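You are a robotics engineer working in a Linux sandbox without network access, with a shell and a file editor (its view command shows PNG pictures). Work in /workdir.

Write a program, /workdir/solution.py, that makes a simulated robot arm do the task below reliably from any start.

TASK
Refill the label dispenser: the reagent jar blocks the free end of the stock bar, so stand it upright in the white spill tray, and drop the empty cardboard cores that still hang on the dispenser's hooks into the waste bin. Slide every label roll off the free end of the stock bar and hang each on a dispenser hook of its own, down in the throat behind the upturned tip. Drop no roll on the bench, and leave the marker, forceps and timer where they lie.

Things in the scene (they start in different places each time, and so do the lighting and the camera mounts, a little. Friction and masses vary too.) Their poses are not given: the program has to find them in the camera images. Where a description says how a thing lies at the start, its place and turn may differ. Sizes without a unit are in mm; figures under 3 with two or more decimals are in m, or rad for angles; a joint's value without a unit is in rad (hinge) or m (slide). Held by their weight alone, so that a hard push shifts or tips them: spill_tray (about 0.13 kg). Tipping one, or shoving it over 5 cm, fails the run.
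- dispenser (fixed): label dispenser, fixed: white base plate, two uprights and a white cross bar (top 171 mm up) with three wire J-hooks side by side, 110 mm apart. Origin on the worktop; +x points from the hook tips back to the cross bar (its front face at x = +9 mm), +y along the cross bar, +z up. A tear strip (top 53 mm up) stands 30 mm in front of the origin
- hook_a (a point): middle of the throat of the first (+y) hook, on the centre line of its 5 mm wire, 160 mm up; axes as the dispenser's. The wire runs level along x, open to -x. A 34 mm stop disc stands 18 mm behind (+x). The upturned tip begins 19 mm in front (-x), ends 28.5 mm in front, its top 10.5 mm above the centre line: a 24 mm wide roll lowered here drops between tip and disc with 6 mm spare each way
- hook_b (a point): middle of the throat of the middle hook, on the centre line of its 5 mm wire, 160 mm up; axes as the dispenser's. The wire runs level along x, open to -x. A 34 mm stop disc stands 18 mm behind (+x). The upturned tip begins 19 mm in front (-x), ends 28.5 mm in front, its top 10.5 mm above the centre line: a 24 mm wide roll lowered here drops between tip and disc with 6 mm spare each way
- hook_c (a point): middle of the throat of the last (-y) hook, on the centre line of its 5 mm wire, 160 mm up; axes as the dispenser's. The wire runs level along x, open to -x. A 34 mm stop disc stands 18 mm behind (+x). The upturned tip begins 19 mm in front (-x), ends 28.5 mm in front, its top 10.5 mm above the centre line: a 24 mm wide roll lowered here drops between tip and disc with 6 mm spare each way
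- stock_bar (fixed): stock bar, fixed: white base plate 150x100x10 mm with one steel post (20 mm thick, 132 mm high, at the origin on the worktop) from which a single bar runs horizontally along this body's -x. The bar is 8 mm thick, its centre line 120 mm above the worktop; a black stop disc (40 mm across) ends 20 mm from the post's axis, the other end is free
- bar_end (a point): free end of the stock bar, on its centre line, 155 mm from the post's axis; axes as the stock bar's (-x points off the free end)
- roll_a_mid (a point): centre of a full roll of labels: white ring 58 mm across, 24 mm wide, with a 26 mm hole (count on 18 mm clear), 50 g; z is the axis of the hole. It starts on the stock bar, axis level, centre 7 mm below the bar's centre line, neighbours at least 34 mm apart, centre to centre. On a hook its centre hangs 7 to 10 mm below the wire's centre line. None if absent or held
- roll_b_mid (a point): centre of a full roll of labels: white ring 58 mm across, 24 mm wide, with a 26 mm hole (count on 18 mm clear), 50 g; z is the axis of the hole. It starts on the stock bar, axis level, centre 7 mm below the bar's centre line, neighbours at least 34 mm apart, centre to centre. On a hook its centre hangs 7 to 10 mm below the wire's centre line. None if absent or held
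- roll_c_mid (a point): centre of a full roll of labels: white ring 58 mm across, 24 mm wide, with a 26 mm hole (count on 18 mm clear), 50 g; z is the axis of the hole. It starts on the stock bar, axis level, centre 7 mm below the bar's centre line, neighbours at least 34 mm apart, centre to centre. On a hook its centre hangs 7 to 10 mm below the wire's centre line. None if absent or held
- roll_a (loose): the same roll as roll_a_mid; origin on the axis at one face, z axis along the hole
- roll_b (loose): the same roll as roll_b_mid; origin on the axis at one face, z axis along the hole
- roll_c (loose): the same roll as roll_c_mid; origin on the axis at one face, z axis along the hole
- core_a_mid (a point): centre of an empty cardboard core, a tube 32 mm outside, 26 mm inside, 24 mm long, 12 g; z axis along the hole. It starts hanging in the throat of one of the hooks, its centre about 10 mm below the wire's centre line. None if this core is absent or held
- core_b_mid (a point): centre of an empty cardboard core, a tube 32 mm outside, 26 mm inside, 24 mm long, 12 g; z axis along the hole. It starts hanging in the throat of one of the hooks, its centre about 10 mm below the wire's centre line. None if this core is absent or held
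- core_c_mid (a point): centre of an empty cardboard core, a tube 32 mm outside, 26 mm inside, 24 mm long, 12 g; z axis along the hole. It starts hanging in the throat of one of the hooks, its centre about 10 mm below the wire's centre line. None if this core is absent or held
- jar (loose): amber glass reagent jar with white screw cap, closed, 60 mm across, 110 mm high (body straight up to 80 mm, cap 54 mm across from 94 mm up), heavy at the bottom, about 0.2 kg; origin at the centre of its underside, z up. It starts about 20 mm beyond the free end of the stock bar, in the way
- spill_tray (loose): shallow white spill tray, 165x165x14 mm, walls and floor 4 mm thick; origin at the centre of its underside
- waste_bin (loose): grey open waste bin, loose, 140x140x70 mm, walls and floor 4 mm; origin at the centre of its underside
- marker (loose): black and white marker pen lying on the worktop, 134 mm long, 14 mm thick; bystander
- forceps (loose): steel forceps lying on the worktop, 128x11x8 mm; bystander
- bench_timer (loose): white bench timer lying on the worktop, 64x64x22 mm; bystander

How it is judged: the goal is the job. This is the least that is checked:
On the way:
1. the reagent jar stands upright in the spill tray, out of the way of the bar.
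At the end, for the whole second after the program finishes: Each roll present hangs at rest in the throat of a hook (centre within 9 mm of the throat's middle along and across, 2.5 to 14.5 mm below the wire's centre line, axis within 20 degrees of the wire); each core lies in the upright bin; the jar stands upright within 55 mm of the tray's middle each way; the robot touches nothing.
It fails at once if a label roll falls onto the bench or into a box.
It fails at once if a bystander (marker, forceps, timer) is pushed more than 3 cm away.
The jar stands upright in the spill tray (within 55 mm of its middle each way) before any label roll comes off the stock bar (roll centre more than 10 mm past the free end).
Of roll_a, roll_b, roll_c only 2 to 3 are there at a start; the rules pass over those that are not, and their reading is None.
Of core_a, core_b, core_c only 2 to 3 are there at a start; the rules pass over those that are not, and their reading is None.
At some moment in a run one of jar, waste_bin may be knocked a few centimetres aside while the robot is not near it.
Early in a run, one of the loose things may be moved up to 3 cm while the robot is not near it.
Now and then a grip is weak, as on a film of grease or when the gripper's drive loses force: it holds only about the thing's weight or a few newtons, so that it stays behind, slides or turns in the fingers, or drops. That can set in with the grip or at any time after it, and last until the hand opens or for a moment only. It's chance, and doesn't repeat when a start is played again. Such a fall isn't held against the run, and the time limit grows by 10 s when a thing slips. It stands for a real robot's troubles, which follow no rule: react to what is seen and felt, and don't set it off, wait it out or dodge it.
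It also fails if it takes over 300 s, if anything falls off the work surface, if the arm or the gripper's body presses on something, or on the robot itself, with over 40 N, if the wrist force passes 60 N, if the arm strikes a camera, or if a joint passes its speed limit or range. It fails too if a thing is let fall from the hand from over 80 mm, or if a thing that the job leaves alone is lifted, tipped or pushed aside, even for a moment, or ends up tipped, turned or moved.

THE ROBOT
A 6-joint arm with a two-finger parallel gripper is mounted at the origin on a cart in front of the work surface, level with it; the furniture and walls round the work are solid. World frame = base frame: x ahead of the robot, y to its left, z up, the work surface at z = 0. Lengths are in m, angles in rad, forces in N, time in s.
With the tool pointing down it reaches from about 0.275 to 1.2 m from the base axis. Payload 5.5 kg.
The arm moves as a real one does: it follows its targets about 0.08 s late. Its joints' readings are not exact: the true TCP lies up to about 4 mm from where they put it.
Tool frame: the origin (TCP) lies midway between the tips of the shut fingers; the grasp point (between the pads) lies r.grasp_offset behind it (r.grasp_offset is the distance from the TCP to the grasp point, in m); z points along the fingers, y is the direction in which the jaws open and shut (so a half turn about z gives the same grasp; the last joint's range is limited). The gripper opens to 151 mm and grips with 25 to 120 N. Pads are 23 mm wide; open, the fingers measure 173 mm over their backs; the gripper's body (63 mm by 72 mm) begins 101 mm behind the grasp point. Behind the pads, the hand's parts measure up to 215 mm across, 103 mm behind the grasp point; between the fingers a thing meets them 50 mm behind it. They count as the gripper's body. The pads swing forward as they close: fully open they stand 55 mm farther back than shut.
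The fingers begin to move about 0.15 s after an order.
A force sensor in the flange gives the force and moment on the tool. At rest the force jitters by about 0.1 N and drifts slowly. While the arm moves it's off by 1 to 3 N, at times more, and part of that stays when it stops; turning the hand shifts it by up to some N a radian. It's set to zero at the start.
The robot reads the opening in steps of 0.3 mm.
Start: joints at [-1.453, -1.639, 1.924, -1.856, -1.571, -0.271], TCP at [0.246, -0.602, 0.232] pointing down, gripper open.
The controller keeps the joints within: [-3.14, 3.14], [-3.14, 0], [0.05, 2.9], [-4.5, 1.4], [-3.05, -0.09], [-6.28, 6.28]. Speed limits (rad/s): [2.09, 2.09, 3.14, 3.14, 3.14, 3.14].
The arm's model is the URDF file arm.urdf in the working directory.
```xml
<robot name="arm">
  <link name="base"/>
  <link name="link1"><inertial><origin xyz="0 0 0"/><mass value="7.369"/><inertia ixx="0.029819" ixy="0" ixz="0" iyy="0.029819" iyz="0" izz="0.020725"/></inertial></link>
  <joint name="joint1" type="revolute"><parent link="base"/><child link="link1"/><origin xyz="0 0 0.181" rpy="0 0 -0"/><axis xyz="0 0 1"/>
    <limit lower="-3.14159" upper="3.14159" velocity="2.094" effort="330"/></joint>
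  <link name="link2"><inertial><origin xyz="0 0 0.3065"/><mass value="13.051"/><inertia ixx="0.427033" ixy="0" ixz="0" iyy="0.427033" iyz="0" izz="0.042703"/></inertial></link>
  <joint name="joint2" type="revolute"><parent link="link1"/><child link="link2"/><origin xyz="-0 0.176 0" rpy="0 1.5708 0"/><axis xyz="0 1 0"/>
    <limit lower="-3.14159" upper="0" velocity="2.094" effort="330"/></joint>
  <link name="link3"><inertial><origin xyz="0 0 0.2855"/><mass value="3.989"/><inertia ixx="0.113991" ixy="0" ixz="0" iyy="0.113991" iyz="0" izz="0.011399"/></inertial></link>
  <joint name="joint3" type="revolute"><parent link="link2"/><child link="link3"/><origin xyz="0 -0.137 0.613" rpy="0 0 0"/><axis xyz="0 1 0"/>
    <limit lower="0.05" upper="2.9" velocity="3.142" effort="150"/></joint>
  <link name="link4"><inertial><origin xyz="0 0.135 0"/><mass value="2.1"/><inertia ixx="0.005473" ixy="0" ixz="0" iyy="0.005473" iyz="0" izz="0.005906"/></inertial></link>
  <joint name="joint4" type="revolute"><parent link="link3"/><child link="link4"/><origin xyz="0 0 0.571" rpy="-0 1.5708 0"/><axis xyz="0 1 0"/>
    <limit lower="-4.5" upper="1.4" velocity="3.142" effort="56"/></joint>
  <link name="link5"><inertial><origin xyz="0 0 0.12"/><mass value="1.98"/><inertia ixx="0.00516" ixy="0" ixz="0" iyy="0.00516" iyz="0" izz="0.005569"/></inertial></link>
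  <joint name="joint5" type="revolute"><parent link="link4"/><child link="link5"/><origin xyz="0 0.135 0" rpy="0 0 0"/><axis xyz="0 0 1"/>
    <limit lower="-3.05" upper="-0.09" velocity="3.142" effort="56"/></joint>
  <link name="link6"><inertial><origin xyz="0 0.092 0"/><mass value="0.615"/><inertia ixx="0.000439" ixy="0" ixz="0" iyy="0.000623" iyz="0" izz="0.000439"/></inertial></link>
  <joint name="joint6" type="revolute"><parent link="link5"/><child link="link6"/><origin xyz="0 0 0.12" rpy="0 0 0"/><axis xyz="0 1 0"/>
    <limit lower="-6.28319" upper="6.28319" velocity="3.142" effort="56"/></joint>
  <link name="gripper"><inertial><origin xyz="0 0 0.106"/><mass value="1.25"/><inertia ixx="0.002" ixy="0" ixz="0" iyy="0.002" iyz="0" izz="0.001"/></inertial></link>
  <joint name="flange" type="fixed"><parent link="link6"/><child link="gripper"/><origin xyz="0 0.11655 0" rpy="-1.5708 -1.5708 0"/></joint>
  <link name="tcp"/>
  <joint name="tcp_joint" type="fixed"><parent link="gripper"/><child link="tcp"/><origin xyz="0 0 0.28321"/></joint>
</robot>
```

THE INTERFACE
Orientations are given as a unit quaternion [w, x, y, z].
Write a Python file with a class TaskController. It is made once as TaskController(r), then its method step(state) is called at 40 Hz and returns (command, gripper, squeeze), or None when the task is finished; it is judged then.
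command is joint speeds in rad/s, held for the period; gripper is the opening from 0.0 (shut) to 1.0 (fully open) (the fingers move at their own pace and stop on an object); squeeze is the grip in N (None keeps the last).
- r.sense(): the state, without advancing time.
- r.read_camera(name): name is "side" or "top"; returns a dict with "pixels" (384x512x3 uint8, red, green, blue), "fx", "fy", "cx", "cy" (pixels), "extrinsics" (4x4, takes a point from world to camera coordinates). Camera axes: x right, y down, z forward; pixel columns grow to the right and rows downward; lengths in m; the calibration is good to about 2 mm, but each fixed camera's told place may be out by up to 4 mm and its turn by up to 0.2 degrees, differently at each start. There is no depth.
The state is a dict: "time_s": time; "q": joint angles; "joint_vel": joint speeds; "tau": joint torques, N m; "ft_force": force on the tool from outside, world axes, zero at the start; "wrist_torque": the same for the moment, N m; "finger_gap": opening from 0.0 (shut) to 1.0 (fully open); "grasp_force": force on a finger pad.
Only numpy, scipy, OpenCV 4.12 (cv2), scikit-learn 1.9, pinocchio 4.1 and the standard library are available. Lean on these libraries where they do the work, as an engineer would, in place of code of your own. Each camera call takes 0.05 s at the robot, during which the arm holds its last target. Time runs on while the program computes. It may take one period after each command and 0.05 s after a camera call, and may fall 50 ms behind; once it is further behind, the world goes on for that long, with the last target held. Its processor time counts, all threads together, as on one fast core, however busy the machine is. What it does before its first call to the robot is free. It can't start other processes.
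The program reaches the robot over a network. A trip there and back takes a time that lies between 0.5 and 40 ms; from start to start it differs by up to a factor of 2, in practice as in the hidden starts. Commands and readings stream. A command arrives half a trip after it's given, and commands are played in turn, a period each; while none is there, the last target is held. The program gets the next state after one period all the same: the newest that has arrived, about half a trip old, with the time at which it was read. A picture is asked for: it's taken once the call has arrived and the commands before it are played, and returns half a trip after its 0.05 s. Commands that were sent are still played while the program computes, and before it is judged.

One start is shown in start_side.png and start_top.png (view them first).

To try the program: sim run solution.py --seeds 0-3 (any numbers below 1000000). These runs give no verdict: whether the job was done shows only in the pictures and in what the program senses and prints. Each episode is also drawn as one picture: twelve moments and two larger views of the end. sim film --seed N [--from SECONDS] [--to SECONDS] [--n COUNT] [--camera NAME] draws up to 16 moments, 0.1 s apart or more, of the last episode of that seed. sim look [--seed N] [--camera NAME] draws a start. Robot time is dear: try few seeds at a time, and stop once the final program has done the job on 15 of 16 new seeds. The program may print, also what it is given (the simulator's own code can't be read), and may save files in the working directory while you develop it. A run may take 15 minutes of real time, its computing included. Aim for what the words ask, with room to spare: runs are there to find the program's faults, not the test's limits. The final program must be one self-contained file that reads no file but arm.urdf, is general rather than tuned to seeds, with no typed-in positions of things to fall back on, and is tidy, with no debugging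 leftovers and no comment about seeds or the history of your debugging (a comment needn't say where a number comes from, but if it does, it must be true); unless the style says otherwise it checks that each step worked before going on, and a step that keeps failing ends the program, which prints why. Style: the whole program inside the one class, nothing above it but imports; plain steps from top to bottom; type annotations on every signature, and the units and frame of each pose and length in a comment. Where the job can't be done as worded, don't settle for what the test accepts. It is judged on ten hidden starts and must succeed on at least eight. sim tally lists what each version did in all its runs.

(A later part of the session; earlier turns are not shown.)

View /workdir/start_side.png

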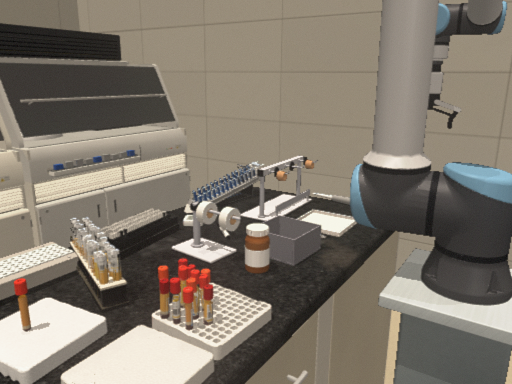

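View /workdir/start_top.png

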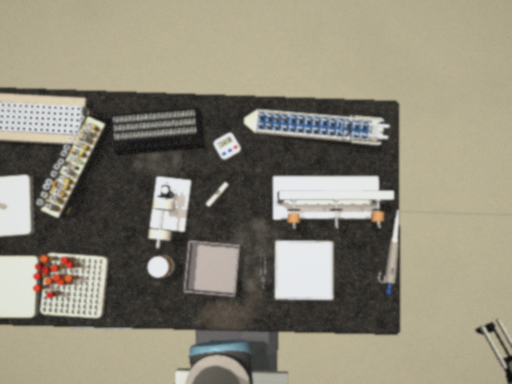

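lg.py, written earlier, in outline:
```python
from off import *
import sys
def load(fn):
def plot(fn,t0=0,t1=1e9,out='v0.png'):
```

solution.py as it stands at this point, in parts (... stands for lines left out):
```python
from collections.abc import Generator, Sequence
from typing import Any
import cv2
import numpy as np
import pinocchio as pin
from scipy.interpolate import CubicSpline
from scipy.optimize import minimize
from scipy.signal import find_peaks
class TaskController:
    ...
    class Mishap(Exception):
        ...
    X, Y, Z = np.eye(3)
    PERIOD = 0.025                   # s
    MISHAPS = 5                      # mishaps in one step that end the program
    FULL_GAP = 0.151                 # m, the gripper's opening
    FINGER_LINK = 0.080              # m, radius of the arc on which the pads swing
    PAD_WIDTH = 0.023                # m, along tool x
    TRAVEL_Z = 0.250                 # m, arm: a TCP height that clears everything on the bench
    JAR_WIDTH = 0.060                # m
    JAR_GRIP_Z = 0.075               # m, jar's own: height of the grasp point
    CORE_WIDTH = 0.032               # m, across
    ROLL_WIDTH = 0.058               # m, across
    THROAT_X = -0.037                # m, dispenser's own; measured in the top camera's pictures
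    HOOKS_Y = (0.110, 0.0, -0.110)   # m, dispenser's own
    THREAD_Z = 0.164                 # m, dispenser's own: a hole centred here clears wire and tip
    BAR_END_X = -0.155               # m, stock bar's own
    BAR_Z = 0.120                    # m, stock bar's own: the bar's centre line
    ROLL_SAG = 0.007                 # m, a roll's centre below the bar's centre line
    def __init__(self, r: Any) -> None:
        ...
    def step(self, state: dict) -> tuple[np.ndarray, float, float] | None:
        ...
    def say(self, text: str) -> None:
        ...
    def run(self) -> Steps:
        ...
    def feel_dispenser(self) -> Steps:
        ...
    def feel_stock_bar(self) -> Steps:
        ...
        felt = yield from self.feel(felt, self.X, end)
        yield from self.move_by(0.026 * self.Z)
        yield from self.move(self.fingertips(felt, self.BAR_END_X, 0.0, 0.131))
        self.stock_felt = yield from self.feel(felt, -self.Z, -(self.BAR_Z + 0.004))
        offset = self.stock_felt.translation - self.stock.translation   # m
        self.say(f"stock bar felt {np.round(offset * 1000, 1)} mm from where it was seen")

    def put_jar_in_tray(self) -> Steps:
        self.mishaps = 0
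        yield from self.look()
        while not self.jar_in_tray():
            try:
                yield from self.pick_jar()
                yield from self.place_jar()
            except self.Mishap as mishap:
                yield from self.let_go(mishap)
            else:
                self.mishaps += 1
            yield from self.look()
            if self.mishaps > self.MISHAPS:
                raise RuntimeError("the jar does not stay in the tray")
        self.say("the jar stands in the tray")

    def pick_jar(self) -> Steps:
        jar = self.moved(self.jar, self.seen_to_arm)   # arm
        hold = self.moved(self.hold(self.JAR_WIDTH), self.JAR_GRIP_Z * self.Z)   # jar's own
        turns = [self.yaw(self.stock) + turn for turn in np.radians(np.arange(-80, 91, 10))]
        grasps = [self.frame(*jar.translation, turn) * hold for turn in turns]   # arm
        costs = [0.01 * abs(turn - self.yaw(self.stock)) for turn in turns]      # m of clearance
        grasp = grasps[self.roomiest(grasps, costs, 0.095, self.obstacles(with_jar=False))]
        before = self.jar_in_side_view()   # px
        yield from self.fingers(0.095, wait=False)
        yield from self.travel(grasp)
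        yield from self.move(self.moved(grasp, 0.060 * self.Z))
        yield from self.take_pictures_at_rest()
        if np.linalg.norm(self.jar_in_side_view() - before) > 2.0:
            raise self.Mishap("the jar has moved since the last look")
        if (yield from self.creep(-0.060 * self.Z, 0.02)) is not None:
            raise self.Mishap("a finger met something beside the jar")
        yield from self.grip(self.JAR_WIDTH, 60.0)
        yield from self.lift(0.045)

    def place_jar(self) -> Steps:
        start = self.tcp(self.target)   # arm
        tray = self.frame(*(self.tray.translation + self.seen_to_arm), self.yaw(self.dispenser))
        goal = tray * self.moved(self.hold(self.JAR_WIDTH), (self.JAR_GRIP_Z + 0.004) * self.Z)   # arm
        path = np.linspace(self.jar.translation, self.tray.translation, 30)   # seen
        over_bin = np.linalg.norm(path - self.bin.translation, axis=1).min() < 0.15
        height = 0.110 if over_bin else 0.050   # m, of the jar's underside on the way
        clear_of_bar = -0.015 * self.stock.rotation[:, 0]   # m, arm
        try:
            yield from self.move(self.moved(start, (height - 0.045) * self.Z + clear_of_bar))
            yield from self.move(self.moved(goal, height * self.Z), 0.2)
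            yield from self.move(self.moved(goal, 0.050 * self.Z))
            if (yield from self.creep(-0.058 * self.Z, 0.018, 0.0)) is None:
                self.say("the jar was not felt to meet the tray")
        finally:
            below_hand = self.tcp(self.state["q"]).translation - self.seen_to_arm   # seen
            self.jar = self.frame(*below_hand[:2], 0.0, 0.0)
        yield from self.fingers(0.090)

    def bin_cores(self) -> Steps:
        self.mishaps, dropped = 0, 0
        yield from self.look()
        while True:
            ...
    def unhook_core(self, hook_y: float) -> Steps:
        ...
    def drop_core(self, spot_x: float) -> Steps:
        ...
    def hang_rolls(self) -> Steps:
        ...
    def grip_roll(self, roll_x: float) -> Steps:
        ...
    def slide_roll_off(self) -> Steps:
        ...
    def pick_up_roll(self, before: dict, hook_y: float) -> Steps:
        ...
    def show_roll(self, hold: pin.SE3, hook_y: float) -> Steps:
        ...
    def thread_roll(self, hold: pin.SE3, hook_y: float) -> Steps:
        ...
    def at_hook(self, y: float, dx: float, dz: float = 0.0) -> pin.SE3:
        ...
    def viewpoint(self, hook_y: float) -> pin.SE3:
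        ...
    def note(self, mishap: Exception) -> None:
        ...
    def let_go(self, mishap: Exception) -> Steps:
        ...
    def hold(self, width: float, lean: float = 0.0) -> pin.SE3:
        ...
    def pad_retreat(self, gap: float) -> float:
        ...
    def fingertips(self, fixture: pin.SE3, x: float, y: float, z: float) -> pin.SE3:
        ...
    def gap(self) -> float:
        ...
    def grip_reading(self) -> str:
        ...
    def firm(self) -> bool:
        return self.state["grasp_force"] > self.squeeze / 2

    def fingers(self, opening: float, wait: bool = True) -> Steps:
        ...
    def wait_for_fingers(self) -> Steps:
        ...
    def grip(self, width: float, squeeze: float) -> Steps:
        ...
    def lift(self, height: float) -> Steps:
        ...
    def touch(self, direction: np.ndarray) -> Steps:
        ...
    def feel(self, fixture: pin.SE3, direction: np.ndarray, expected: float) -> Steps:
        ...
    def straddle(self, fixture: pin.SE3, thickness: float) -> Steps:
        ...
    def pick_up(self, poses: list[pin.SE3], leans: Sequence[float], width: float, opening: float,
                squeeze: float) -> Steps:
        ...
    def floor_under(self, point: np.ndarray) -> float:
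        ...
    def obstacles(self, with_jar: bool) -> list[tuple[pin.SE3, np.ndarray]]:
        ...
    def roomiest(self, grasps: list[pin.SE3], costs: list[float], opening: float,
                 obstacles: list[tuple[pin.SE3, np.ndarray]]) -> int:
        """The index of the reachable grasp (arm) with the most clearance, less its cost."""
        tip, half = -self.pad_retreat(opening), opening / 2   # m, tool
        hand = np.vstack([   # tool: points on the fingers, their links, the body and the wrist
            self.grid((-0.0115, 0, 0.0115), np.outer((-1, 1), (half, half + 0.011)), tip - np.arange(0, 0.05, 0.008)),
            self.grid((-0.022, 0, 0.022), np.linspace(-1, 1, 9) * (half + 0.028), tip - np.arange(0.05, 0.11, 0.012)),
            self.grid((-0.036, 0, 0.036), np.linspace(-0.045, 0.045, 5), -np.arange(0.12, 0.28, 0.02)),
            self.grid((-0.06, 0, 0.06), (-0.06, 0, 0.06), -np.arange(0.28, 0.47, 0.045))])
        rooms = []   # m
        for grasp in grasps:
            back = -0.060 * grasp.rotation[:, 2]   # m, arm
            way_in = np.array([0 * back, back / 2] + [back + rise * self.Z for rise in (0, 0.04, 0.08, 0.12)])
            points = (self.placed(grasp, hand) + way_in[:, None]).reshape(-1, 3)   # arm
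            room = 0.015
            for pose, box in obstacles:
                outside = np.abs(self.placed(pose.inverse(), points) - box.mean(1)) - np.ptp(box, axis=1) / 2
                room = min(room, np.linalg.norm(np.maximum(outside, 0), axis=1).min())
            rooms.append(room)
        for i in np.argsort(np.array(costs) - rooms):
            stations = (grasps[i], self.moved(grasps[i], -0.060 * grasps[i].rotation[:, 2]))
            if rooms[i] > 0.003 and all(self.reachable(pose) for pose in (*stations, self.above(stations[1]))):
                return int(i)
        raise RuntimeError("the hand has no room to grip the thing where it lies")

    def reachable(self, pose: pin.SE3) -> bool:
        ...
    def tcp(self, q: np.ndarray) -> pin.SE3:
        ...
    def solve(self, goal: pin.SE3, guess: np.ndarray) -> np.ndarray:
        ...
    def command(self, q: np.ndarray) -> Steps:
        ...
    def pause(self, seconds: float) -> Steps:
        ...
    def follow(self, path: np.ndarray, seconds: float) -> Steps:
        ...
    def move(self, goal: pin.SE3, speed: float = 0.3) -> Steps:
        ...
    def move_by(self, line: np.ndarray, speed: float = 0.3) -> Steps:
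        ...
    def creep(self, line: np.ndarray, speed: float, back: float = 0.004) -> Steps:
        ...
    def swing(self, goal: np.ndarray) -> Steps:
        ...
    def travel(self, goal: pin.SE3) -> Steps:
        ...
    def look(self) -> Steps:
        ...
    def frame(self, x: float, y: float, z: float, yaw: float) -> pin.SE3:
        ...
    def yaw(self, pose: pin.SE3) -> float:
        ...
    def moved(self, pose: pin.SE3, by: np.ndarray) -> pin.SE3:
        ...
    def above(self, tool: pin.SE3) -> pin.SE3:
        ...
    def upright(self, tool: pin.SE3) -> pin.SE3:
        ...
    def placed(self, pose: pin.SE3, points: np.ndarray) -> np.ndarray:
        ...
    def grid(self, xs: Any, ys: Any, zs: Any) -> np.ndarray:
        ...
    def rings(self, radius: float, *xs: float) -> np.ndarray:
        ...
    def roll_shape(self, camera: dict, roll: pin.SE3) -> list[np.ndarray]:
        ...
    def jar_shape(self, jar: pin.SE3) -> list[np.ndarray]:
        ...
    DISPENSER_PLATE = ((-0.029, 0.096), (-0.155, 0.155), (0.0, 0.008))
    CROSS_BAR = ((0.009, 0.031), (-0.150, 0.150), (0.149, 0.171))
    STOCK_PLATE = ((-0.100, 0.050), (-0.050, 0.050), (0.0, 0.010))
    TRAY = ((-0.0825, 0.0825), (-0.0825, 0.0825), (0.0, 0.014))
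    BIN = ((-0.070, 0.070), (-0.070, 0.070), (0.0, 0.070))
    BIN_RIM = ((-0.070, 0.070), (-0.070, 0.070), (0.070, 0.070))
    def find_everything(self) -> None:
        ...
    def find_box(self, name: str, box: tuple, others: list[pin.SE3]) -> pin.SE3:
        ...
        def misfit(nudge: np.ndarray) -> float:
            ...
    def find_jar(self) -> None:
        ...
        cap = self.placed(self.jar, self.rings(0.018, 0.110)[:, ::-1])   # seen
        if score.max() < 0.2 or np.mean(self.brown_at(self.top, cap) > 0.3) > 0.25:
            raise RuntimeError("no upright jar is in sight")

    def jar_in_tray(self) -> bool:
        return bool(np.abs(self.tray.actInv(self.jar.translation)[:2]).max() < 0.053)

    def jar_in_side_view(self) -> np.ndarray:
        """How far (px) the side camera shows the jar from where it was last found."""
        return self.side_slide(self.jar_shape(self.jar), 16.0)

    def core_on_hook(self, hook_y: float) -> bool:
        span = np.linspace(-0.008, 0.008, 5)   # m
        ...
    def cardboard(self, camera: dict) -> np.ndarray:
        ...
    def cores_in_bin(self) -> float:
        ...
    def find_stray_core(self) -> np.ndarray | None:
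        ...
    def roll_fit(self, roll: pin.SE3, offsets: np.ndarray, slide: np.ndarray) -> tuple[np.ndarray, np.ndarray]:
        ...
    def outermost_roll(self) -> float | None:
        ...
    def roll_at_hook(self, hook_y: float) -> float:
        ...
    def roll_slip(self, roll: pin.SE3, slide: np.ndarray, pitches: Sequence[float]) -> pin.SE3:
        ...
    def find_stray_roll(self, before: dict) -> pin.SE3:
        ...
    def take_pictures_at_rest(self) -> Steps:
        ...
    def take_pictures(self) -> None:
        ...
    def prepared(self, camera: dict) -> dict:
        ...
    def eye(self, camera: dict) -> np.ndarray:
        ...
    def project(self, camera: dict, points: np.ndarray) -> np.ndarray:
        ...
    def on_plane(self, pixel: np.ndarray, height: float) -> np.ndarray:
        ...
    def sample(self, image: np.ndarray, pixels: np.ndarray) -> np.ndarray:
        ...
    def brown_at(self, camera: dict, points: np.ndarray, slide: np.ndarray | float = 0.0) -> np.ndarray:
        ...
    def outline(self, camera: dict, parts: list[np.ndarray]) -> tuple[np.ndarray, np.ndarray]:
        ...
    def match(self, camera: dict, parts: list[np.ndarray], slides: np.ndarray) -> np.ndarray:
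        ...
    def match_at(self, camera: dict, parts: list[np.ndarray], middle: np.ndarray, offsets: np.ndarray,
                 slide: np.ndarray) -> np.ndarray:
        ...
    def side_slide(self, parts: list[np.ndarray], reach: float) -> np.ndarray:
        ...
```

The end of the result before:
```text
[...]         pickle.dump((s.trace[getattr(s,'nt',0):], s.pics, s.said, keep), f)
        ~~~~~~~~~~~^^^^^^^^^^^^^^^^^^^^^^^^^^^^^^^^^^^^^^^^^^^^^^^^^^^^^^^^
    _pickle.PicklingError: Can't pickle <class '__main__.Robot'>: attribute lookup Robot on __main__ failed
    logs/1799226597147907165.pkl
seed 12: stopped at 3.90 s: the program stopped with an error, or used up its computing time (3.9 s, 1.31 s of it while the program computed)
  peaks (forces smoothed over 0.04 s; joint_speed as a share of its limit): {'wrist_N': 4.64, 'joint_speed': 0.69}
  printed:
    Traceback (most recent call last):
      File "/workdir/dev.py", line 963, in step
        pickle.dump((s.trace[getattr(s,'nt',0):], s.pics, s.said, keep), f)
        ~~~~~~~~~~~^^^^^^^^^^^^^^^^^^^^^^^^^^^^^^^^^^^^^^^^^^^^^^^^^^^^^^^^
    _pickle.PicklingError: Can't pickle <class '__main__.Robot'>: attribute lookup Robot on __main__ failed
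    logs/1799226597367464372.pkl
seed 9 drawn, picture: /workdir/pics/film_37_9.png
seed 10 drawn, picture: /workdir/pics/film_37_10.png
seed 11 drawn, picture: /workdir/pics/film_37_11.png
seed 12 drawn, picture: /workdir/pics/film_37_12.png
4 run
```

```bash
cd /workdir; rm logs/*; sed -i 's/s.target.copy(), s.gap, s.where/s.target.copy(), 0.0 if s.closed else s.opening, s.where/' wrap.txt; cat solution.py wrap.txt > dev.py; sim run dev.py --seeds 9-12
```

```text
seed 9: ran (136.24 s, 5.85 s of it while the program computed)
  peaks (forces smoothed over 0.04 s; joint_speed as a share of its limit): {'wrist_N': 28.14, 'joint_speed': 0.72}
  printed:
    logs/1799226618516757219.pkl
     12.2 s  dispenser felt [-8.  -3.2  0.9] mm from where it was seen
     33.4 s  the jar stands in the tray
     45.4 s  stock bar felt [-6.4 -6.   0.4] mm from where it was seen
     92.3 s  3 cores lie in the bin
    112.4 s  a roll hangs on hook a
    134.1 s  a roll hangs on hook b
    134.1 s  done
seed 10: ran (133.02 s, 6.16 s of it while the program computed)
  peaks (forces smoothed over 0.04 s; joint_speed as a share of its limit): {'wrist_N': 15.09, 'joint_speed': 0.72}
  printed:
    logs/1799226617762531239.pkl
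     12.5 s  dispenser felt [-4.3 -4.9  1. ] mm from where it was seen
     31.3 s  the jar stands in the tray
     43.3 s  stock bar felt [-1.4 -5.7  0.4] mm from where it was seen
     72.5 s  2 cores lie in the bin
     91.6 s  a roll hangs on hook a
    110.5 s  a roll hangs on hook b
    130.8 s  a roll hangs on hook c
    130.8 s  done
seed 11: ran (114.65 s, 5.36 s of it while the program computed)
  peaks (forces smoothed over 0.04 s; joint_speed as a share of its limit): {'wrist_N': 22.33, 'joint_speed': 0.72}
  printed:
    logs/1799226618753568128.pkl
     13.8 s  dispenser felt [ 2.3 -1.3  0.9] mm from where it was seen
     33.3 s  the jar stands in the tray
     45.7 s  stock bar felt [ 5.2 -3.2  0.5] mm from where it was seen
     75.0 s  2 cores lie in the bin
     93.4 s  a roll hangs on hook a
    112.5 s  a roll hangs on hook b
    112.5 s  done
seed 12: ran (24.42 s, 2.24 s of it while the program computed)
  peaks (forces smoothed over 0.04 s; joint_speed as a share of its limit): {'wrist_N': 12.02, 'joint_speed': 0.71}
  printed:
    logs/1799226617775205858.pkl
     12.7 s  dispenser felt [-3.  -4.6  0.7] mm from where it was seen
     18.9 s  the jar has moved since the last look
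     22.4 s  giving up: the hand has no room to grip the thing where it lies
seed 9 drawn, picture: /workdir/pics/film_41_9.png
seed 10 drawn, picture: /workdir/pics/film_41_10.png
seed 11 drawn, picture: /workdir/pics/film_41_11.png
seed 12 drawn, picture: /workdir/pics/film_41_12.png
4 run
```

```bash
cd /workdir; python -c "
from lg import *
sheet('logs/1799226617775205858.pkl',k=3,cols=2);plot('logs/1799226618516757219.pkl',0,46);plot('logs/1799226618516757219.pkl',76,136,'v2.png')
print(load('logs/1799226617775205858.pkl')[3])"
```

View /workdir/v1.png

View /workdir/v2.png

```text
{'target': array([-1.453, -1.647,  1.899, -1.823, -1.571, -0.271]), 'lookout': array([-1.453, -1.647,  1.899, -1.823, -1.571, -0.271]), 'dispenser': SE3(array([[ 0.981,  0.192,  0.   ,  0.578],[-0.192,  0.981,  0.   , -0.214],[ 0.   ,  0.   ,  1.   ,  0.   ],[ 0.   ,  0.   ,  0.   ,  1.   ]])), 'tray': SE3(array([[ 1.   ,  0.012,  0.   ,  0.368],[-0.012,  1.   ,  0.   , -0.22 ],[ 0.   ,  0.   ,  1.   ,  0.   ],[ 0.   ,  0.   ,  0.   ,  1.   ]])), 'bin': SE3(array([[ 0.997,  0.073,  0.   ,  0.428],[-0.073,  0.997,  0.   ,  0.106],[ 0.   ,  0.   ,  1.   ,  0.   ],[ 0.   ,  0.   ,  0.   ,  1.   ]])), 'stock': SE3(array([[ 0.984,  0.177,  0.   ,  0.597],[-0.177,  0.984,  0.   ,  0.267],[ 0.   ,  0.   ,  1.   ,  0.   ],[ 0.   ,  0.   ,  0.   ,  1.   ]])), 'dispenser_slide': array([-0.25, -0.75]), 'stock_slide': array([ 0. , -0.5]), 'jar': SE3(array([[ 0.984,  0.177,  0.   ,  0.448],[-0.177,  0.984,  0.   ,  0.317],[ 0.   ,  0.   ,  1.   ,  0.   ],[ 0.   ,  0.   ,  0.   ,  1.   ]])), 'dispenser_felt': SE3(array([[ 0.981,  0.192,  0.   ,  0.575],[-0.192,  0.981,  0.   , -0.218],[ 0.   ,  0.   ,  1.   ,  0.001],[ 0.   ,  0.   ,  0.   ,  1.   ]])), 'seen_to_arm': array([-0.003, -0.005,  0.001])}
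```

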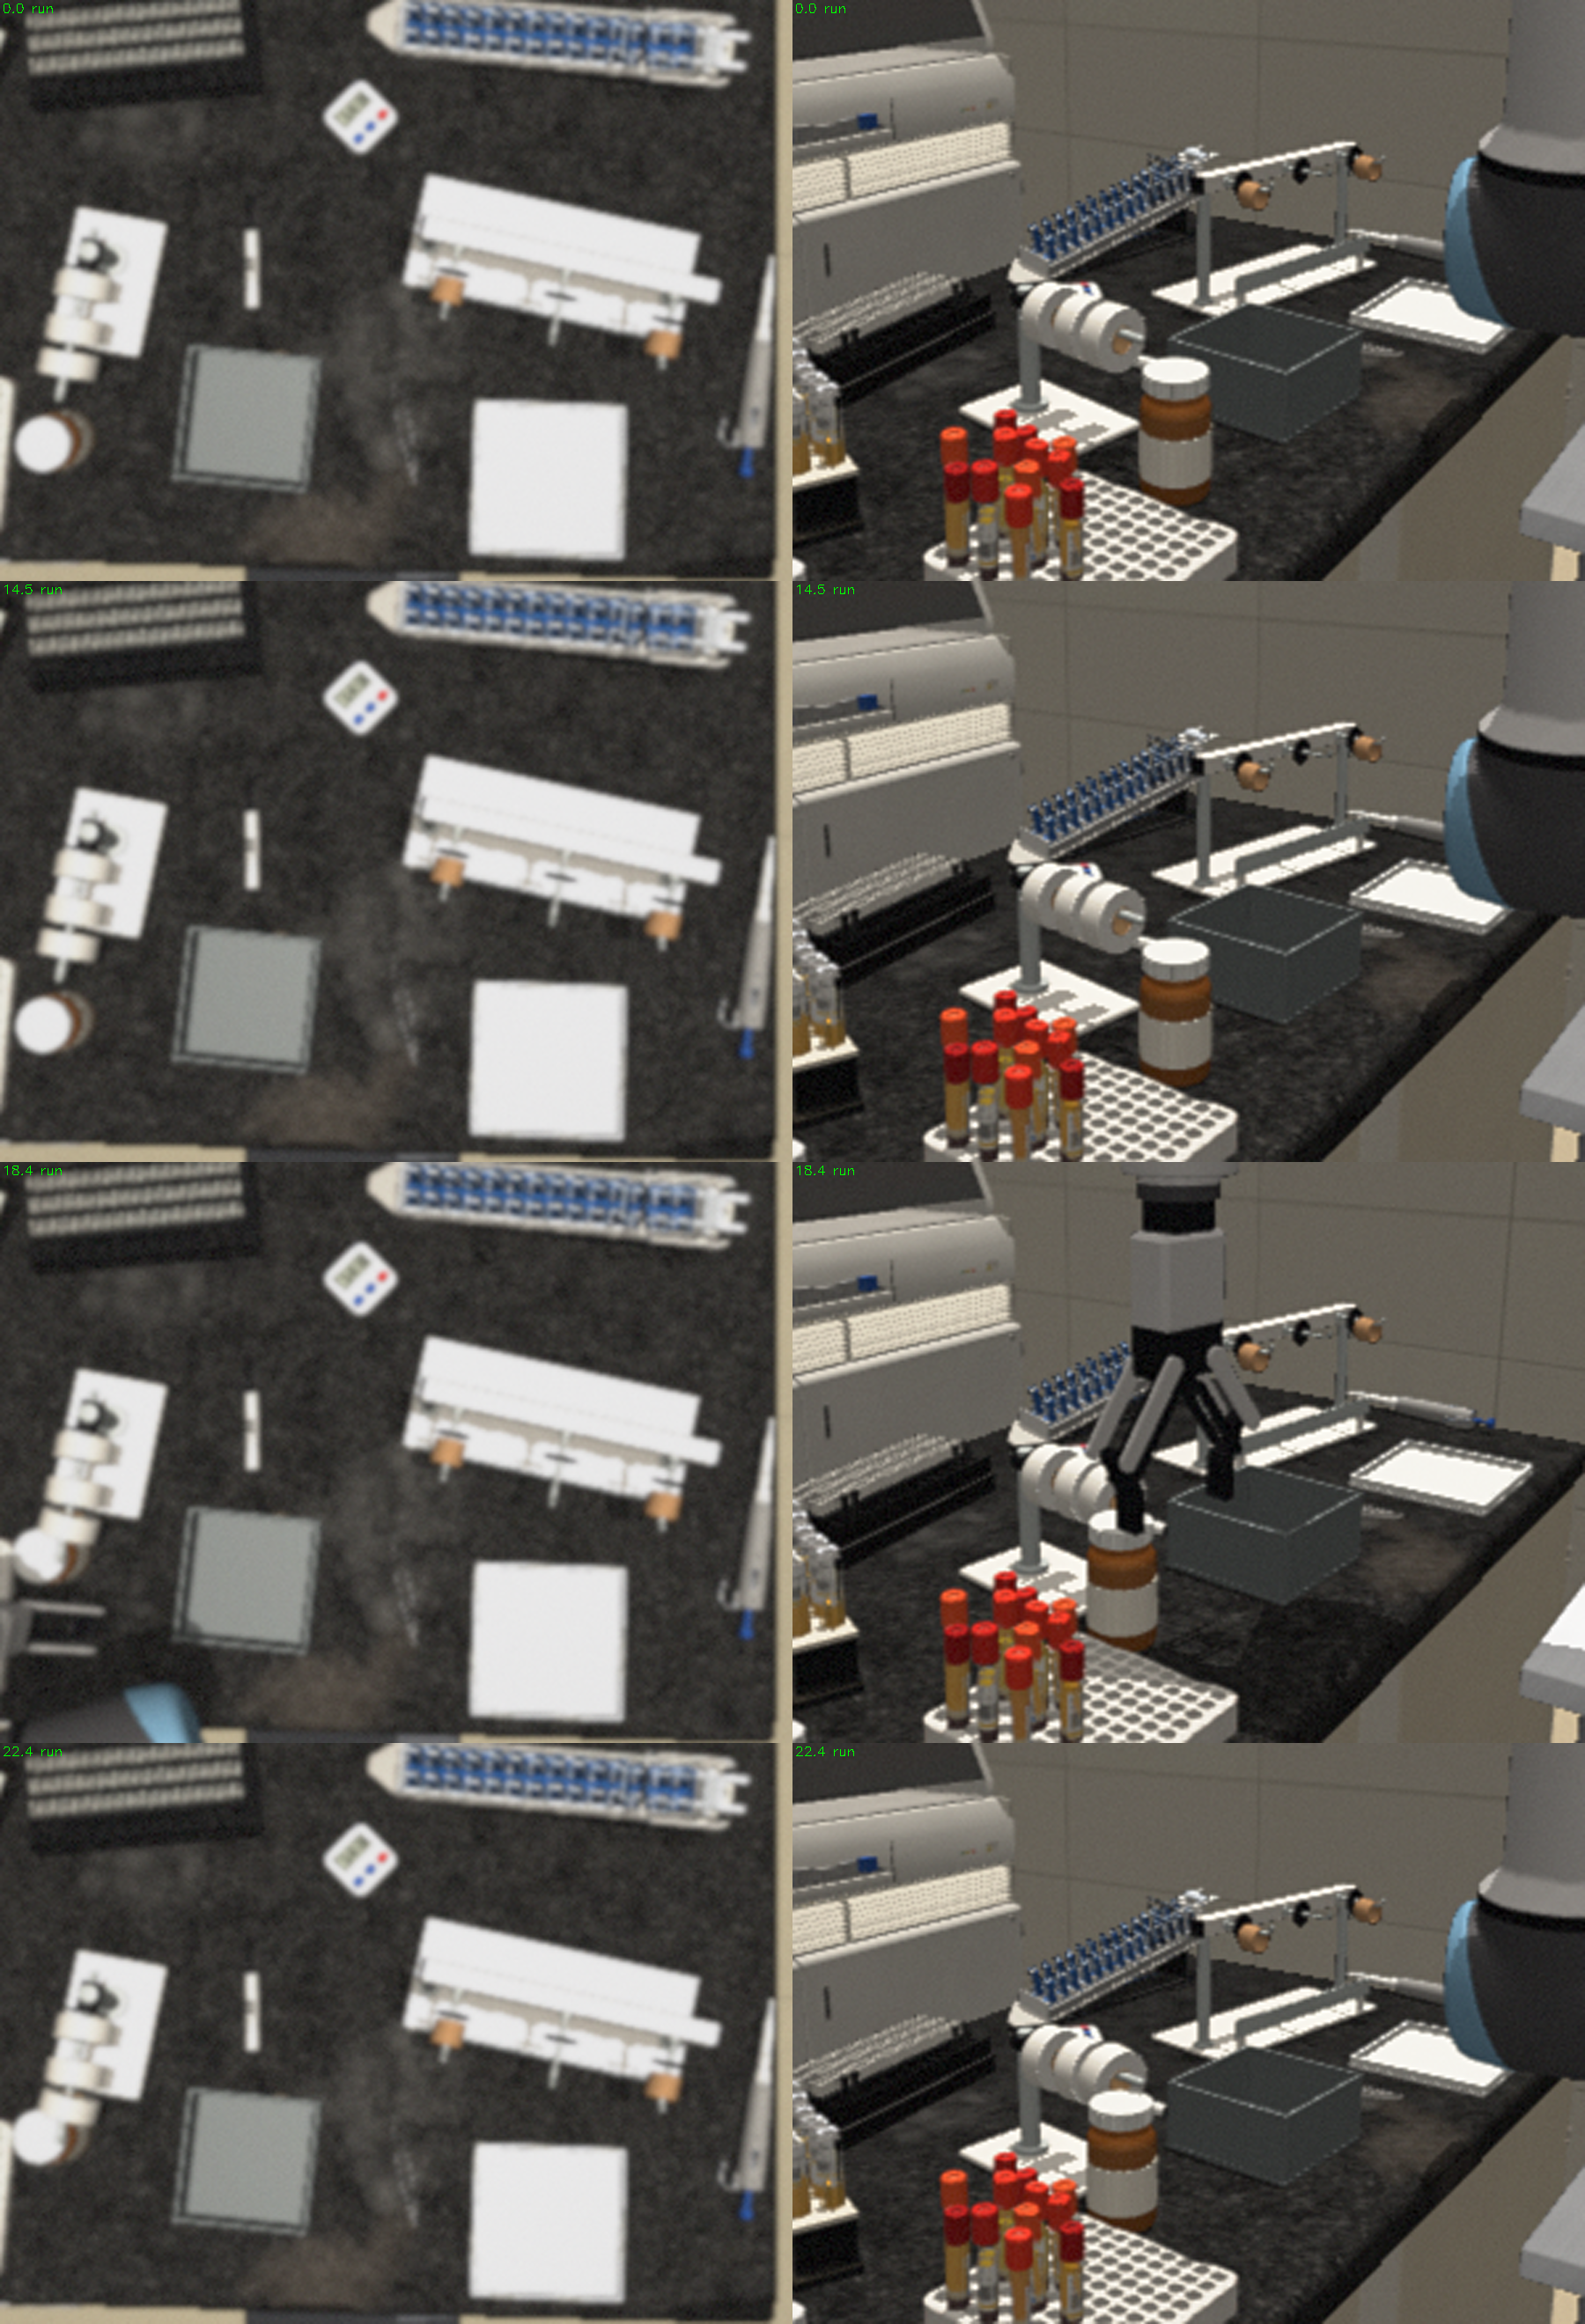

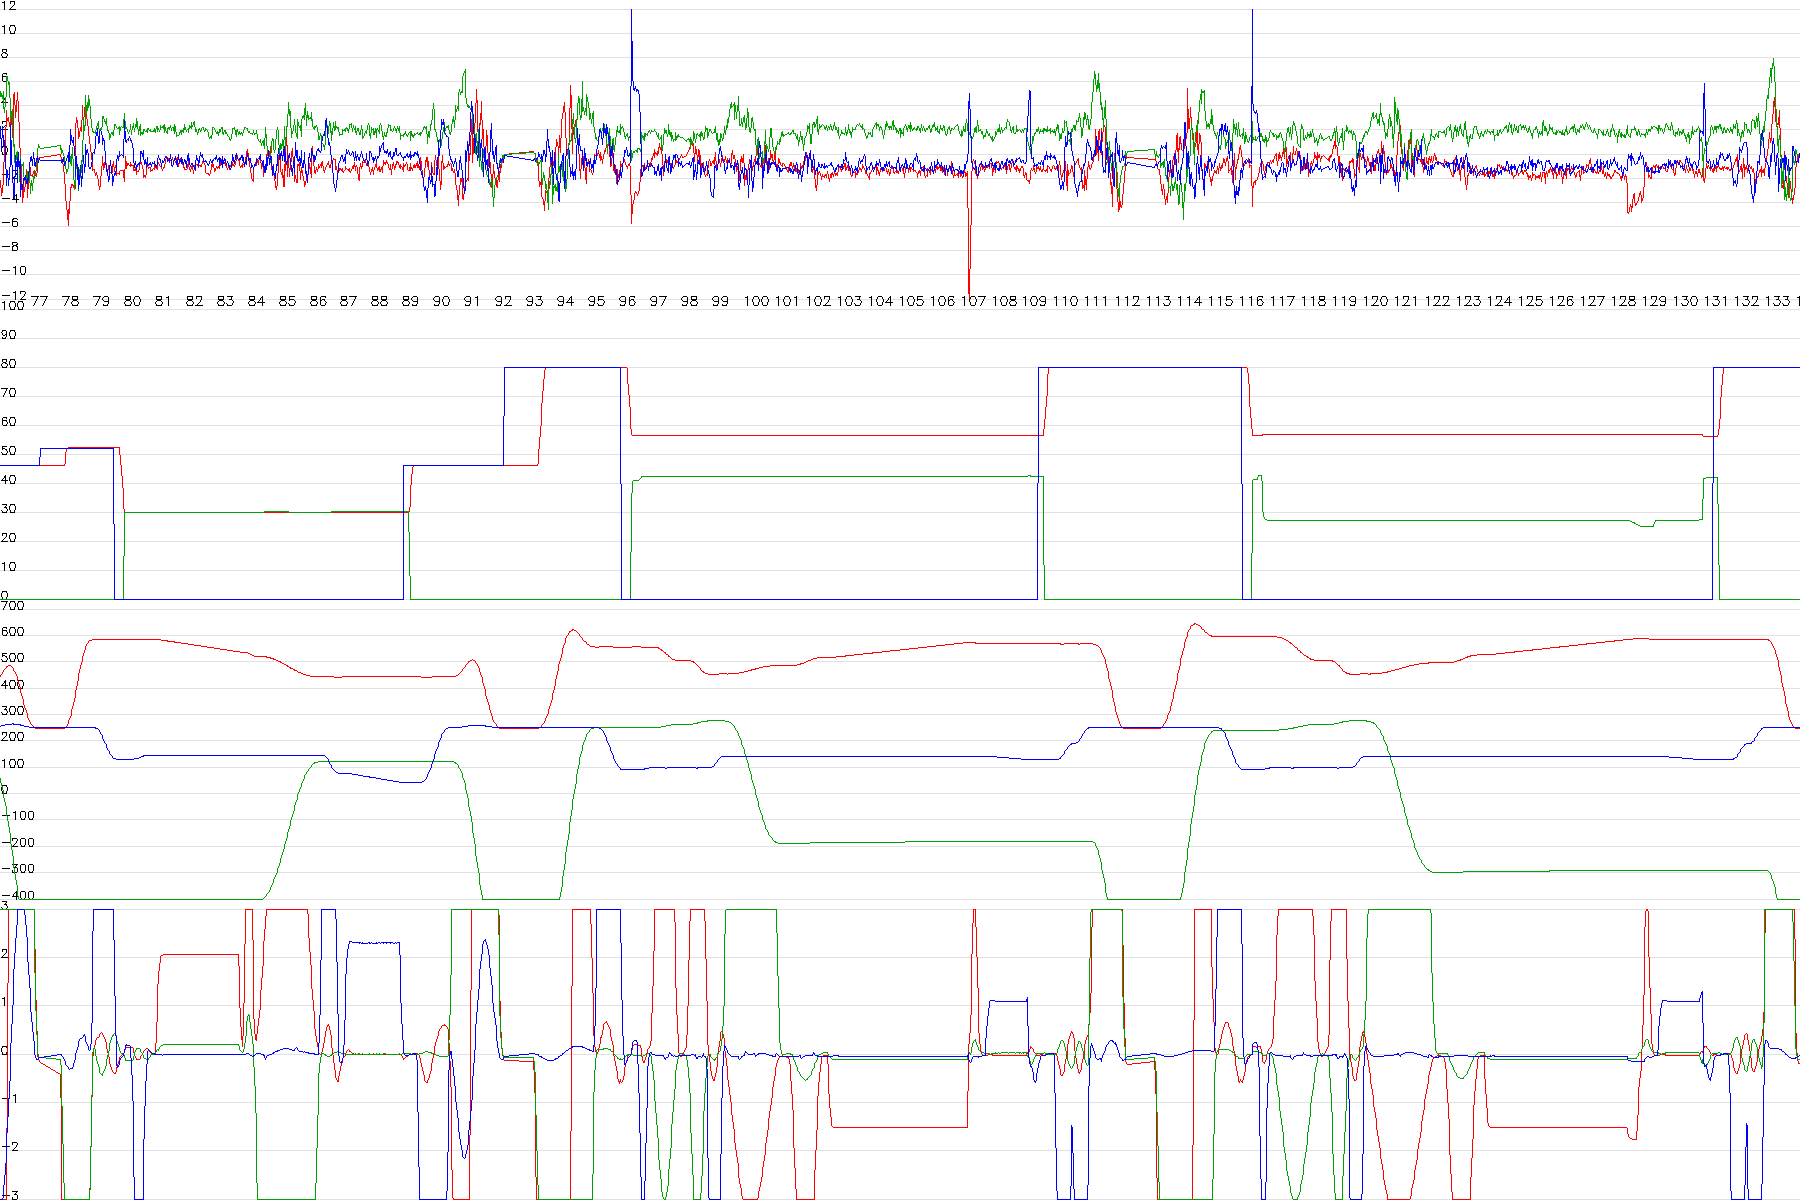

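```bash
cd /workdir; python - <<'E'
s=open('solution.py').read()
def rep(a,b):
    global s
    assert s.count(a)==1,(s.count(a),a); s=s.replace(a,b)
i=s.index('    def put_jar_in_tray'); j=s.index('    def place_jar')
s=s[:i]+'''    def put_jar_in_tray(self) -> Steps:
        self.mishaps = 0
        yield from self.look()
        for _ in range(self.MISHAPS + 1):
            if self.jar_in_tray():
                self.say("the jar stands in the tray")
                return
            try:
                if self.jar_under_bar():
                    yield from self.grip_jar((0, 15, 30, 45))
                    yield from self.draw_jar_out()
                else:
                    yield from self.grip_jar((0,))
                    yield from self.lift(0.045)
                    yield from self.place_jar()
            except self.Mishap as mishap:
                yield from self.let_go(mishap)
            yield from self.look()
        raise RuntimeError("the jar does not get into the tray")

    def grip_jar(self, leans: Sequence[float]) -> Steps:
        """Grip the jar with the roomiest turn of the hand and the roomiest lean (degrees)."""
        middle = self.jar.translation + self.seen_to_arm + self.JAR_GRIP_Z * self.Z   # arm
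        grasps, costs = [], []   # arm; m of clearance
        for turn in np.radians(np.arange(-80, 91, 10)):
            for lean in np.radians(leans):
                grasps.append(self.frame(*middle, self.yaw(self.stock) + turn) * self.hold(self.JAR_WIDTH, lean))
                costs.append(0.004 * (abs(turn) + lean))
        grasp = grasps[self.roomiest(grasps, costs, 0.090, self.obstacles(with_jar=False))]
        approach = 0.060 * grasp.rotation[:, 2]   # m, arm
        before = self.jar_in_side_view()          # px
        yield from self.fingers(0.090, wait=False)
        yield from self.travel(self.moved(grasp, -approach))
        yield from self.move(self.moved(grasp, -approach))
        yield from self.take_pictures_at_rest()
        if np.linalg.norm(self.jar_in_side_view() - before) > 2.0:
            raise self.Mishap("the jar has moved since the last look")
        if (yield from self.creep(approach, 0.02)) is not None:
            raise self.Mishap("a finger met something beside the jar")
        yield from self.grip(self.JAR_WIDTH, 60.0)

    def draw_jar_out(self) -> Steps:
        """Bring a jar that was knocked under the bar back out to where it can be lifted."""
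        self.say("drawing the jar out from under the bar")
        clear = self.stock * self.frame(self.BAR_END_X - 0.052, 0.0, 0.0, 0.0)   # seen
        yield from self.move_by(0.002 * self.Z)
        yield from self.creep(clear.translation - self.jar.translation, 0.02)
        yield from self.creep(-0.003 * self.Z, 0.01, 0.0)
        self.jar = clear
        yield from self.fingers(0.090)
        yield from self.move_by(-0.060 * self.tcp(self.target).rotation[:, 2])

'''+s[j:]
rep('''    def jar_in_side_view''','''    def jar_under_bar(self) -> bool:
        x, y, _ = self.stock.actInv(self.jar.translation)   # m, stock bar's own
        return bool(x > self.BAR_END_X - 0.037 and abs(y) < 0.075)

    def jar_in_side_view''')
rep("self.squeeze / 2","0.8 * self.squeeze")
rep('''            self.grid((-0.022, 0, 0.022), np.linspace(-1, 1, 9) * (half + 0.028), tip - np.arange(0.05, 0.11, 0.012)),
''','''            self.grid((-0.022, 0, 0.022), np.outer((-1, 1), half + np.arange(0, 0.03, 0.009)), tip - np.array([0.05, 0.06])),
            self.grid((-0.022, 0, 0.022), np.linspace(-1, 1, 13) * (half + 0.028), -np.arange(0.074, 0.12, 0.012)),
''')
open('solution.py','w').write(s)
E
cat > o6.py <<'E'
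from lg import *
import pinocchio as pin
for f in sorted(glob.glob('logs/*')):
    tr=load(f)[0];F=np.array([np.linalg.norm(x[0]['ft_force']) for x in tr]);p,_=find_peaks(F,height=13,distance=20)
    print([(round(tr[k][0]['time_s'],1),round(F[k]),tr[k][3].split('/')[2:]) for k in p])
c=T(R(None));vars(c).update(load('logs/1799226617775205858.pkl')[3])
def room(c,x,y):
    c.jar=c.stock*c.frame(x,y,0,0); got={}
    def fake(g,co,o,ob):
        i=T.roomiest(c,g,co,o,ob); got['g']=g[i]; raise KeyError
    c.roomiest=fake
    try: next(c.grip_jar((0,15,30,45) if c.jar_under_bar() else (0,)))
    except KeyError: return '%s t%4d l%2d'%('U' if c.jar_under_bar() else ' ',np.degrees(c.yaw(c.upright(got['g']))-c.yaw(c.stock)),np.degrees(np.arccos(-got['g'].rotation[2,2]).round(3)))
    except RuntimeError: return '   NONE    '
t=time.time()
for x in(-.155,-.165,-.18,-.195,-.21): print(x,[room(c,x,y) for y in(-.05,-.03,-.015,0,.023,.045)])
print((time.time()-t)/30)
E
python o6.py
```

```text
[(7.2, 14, ['feel', 'touch', 'creep', 'move_by', 'move', 'follow', 'command']), (28.5, 21, ['place_jar', 'fingers', 'wait_for_fingers', 'pause', 'command']), (105.4, 15, ['thread_roll', 'creep', 'move_by', 'move', 'follow', 'command']), (114.6, 13, ['grip_roll', 'grip', 'wait_for_fingers', 'pause', 'command']), (125.8, 15, ['thread_roll', 'creep', 'move_by', 'move', 'follow', 'command'])]
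[(7.3, 16, ['feel', 'touch', 'creep', 'move_by', 'move', 'follow', 'command'])]
[(4.3, 14, ['feel', 'touch', 'creep', 'move_by', 'move', 'follow', 'command']), (6.5, 17, ['feel', 'touch', 'creep', 'move_by', 'move', 'follow', 'command']), (21.8, 15, ['pick_jar', 'grip', 'wait_for_fingers', 'pause', 'command']), (30.6, 38, ['place_jar', 'fingers', 'wait_for_fingers', 'pause', 'command']), (96.4, 19, ['grip_roll', 'grip', 'wait_for_fingers', 'pause', 'command']), (107.3, 13, ['thread_roll', 'creep', 'move_by', 'move', 'follow', 'command']), (116.5, 13, ['grip_roll', 'grip', 'wait_for_fingers', 'pause', 'command'])]
[(7.9, 17, ['feel', 'touch', 'creep', 'move_by', 'move', 'follow', 'command']), (23.5, 20, ['pick_jar', 'grip', 'wait_for_fingers', 'pause', 'command']), (30.4, 31, ['place_jar', 'fingers', 'wait_for_fingers', 'pause', 'command']), (79.0, 18, ['grip_roll', 'grip', 'wait_for_fingers', 'pause', 'command']), (88.1, 13, ['thread_roll', 'creep', 'move_by', 'move', 'follow', 'command']), (97.5, 18, ['grip_roll', 'grip', 'wait_for_fingers', 'pause', 'command'])]
-0.155 ['U t  40 l15', 'U t  19 l30', 'U t  29 l30', 'U t -10 l44', 'U t -20 l30', 'U t -20 l30']
-0.165 ['U t  40 l 0', 'U t   0 l30', 'U t   0 l30', 'U t   0 l30', 'U t   0 l30', 'U t -20 l15']
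-0.18 ['U t  20 l 0', 'U t   0 l15', 'U t   0 l15', 'U t   0 l15', 'U t   0 l15', 'U t -20 l 0']
-0.195 ['  t   0 l 0', '  t   0 l 0', '  t   0 l 0', '  t   0 l 0', '  t   0 l 0', '  t   0 l 0']
-0.21 ['  t   0 l 0', '  t   0 l 0', '  t   0 l 0', '  t   0 l 0', '  t   0 l 0', '  t   0 l 0']
0.07840352058410645
```

```bash
cd /workdir; python - <<'E'
from lg import *
c=T(R(None))
for x in load('logs/1799226618516757219.pkl')[0]:
    s=x[0]
    if 30.35<s['time_s']<31.1: print(round(s['time_s'],3),s['ft_force'].round(1),round(s['grasp_force']),round(s['finger_gap']*151,1),(c.tcp(s['q']).translation[2]*1e3).round(2),(c.tcp(x[1]).translation[2]*1e3).round(2),x[3].split('/')[3])
E
```

```text
30.375 [-0.5  1.7 -3.2] 64 57.3 60.23 58.37 creep
30.4 [-0.7  1.4 -2.9] 64 57.3 59.78 57.92 creep
30.425 [-1.   1.5 -2.4] 64 57.3 59.34 57.47 creep
30.45 [-0.9  1.5 -2.1] 64 57.3 58.89 57.02 creep
30.475 [-0.9  1.8 -2.2] 64 57.3 58.44 56.57 creep
30.5 [-0.7  1.9 -2.2] 64 57.3 57.99 56.12 creep
30.525 [-1.4  1.3 -2.5] 64 57.3 57.54 55.67 creep
30.55 [-0.7  1.3 -2.8] 64 57.3 57.09 55.22 creep
30.575 [-1.6  2.   0.8] 64 57.3 56.64 54.77 creep
30.6 [-1.7  7.  17.5] 66 57.3 56.35 56.35 creep
30.625 [-4.2 12.5 28.5] 66 57.3 56.21 56.35 fingers
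30.65 [-6.  14.8 34.4] 67 57.3 56.16 56.35 fingers
30.675 [-4.6 11.4 20.6] 65 57.3 56.3 56.35 fingers
30.7 [-3.5  8.  11.3] 65 57.3 56.41 56.35 fingers
30.725 [-2.5  6.5  7.8] 64 57.3 56.47 56.35 fingers
30.75 [-2.1  5.4  6.5] 64 57.3 56.5 56.35 fingers
30.775 [-2.   5.2  6.6] 64 57.3 56.51 56.35 fingers
30.8 [-0.8  0.7 -1.4] 46 57.9 56.51 56.35 fingers
30.825 [-0.7  2.5 -0.2] 0 61.0 56.41 56.35 fingers
30.85 [-0.9  1.  -0.6] 0 65.0 56.38 56.35 fingers
30.875 [-1.   1.8  0.6] 0 68.9 56.38 56.35 fingers
30.9 [-1.   1.7  0.2] 0 72.9 56.37 56.35 fingers
30.925 [-0.9  1.9  0.1] 0 76.9 56.37 56.35 fingers
30.95 [-0.9  1.6  0.5] 0 80.9 56.36 56.35 fingers
30.975 [-0.9  2.   0.3] 0 84.9 56.36 56.35 fingers
31.0 [-1.   1.6  0.6] 0 88.6 56.36 56.35 fingers
31.025 [-0.8  2.2 -0. ] 0 89.8 56.36 56.35 fingers
31.05 [-1.   2.  -0.1] 0 90.1 56.36 56.35 fingers
31.075 [-0.8  2.1  0.3] 0 90.1 56.36 56.35 fingers
```

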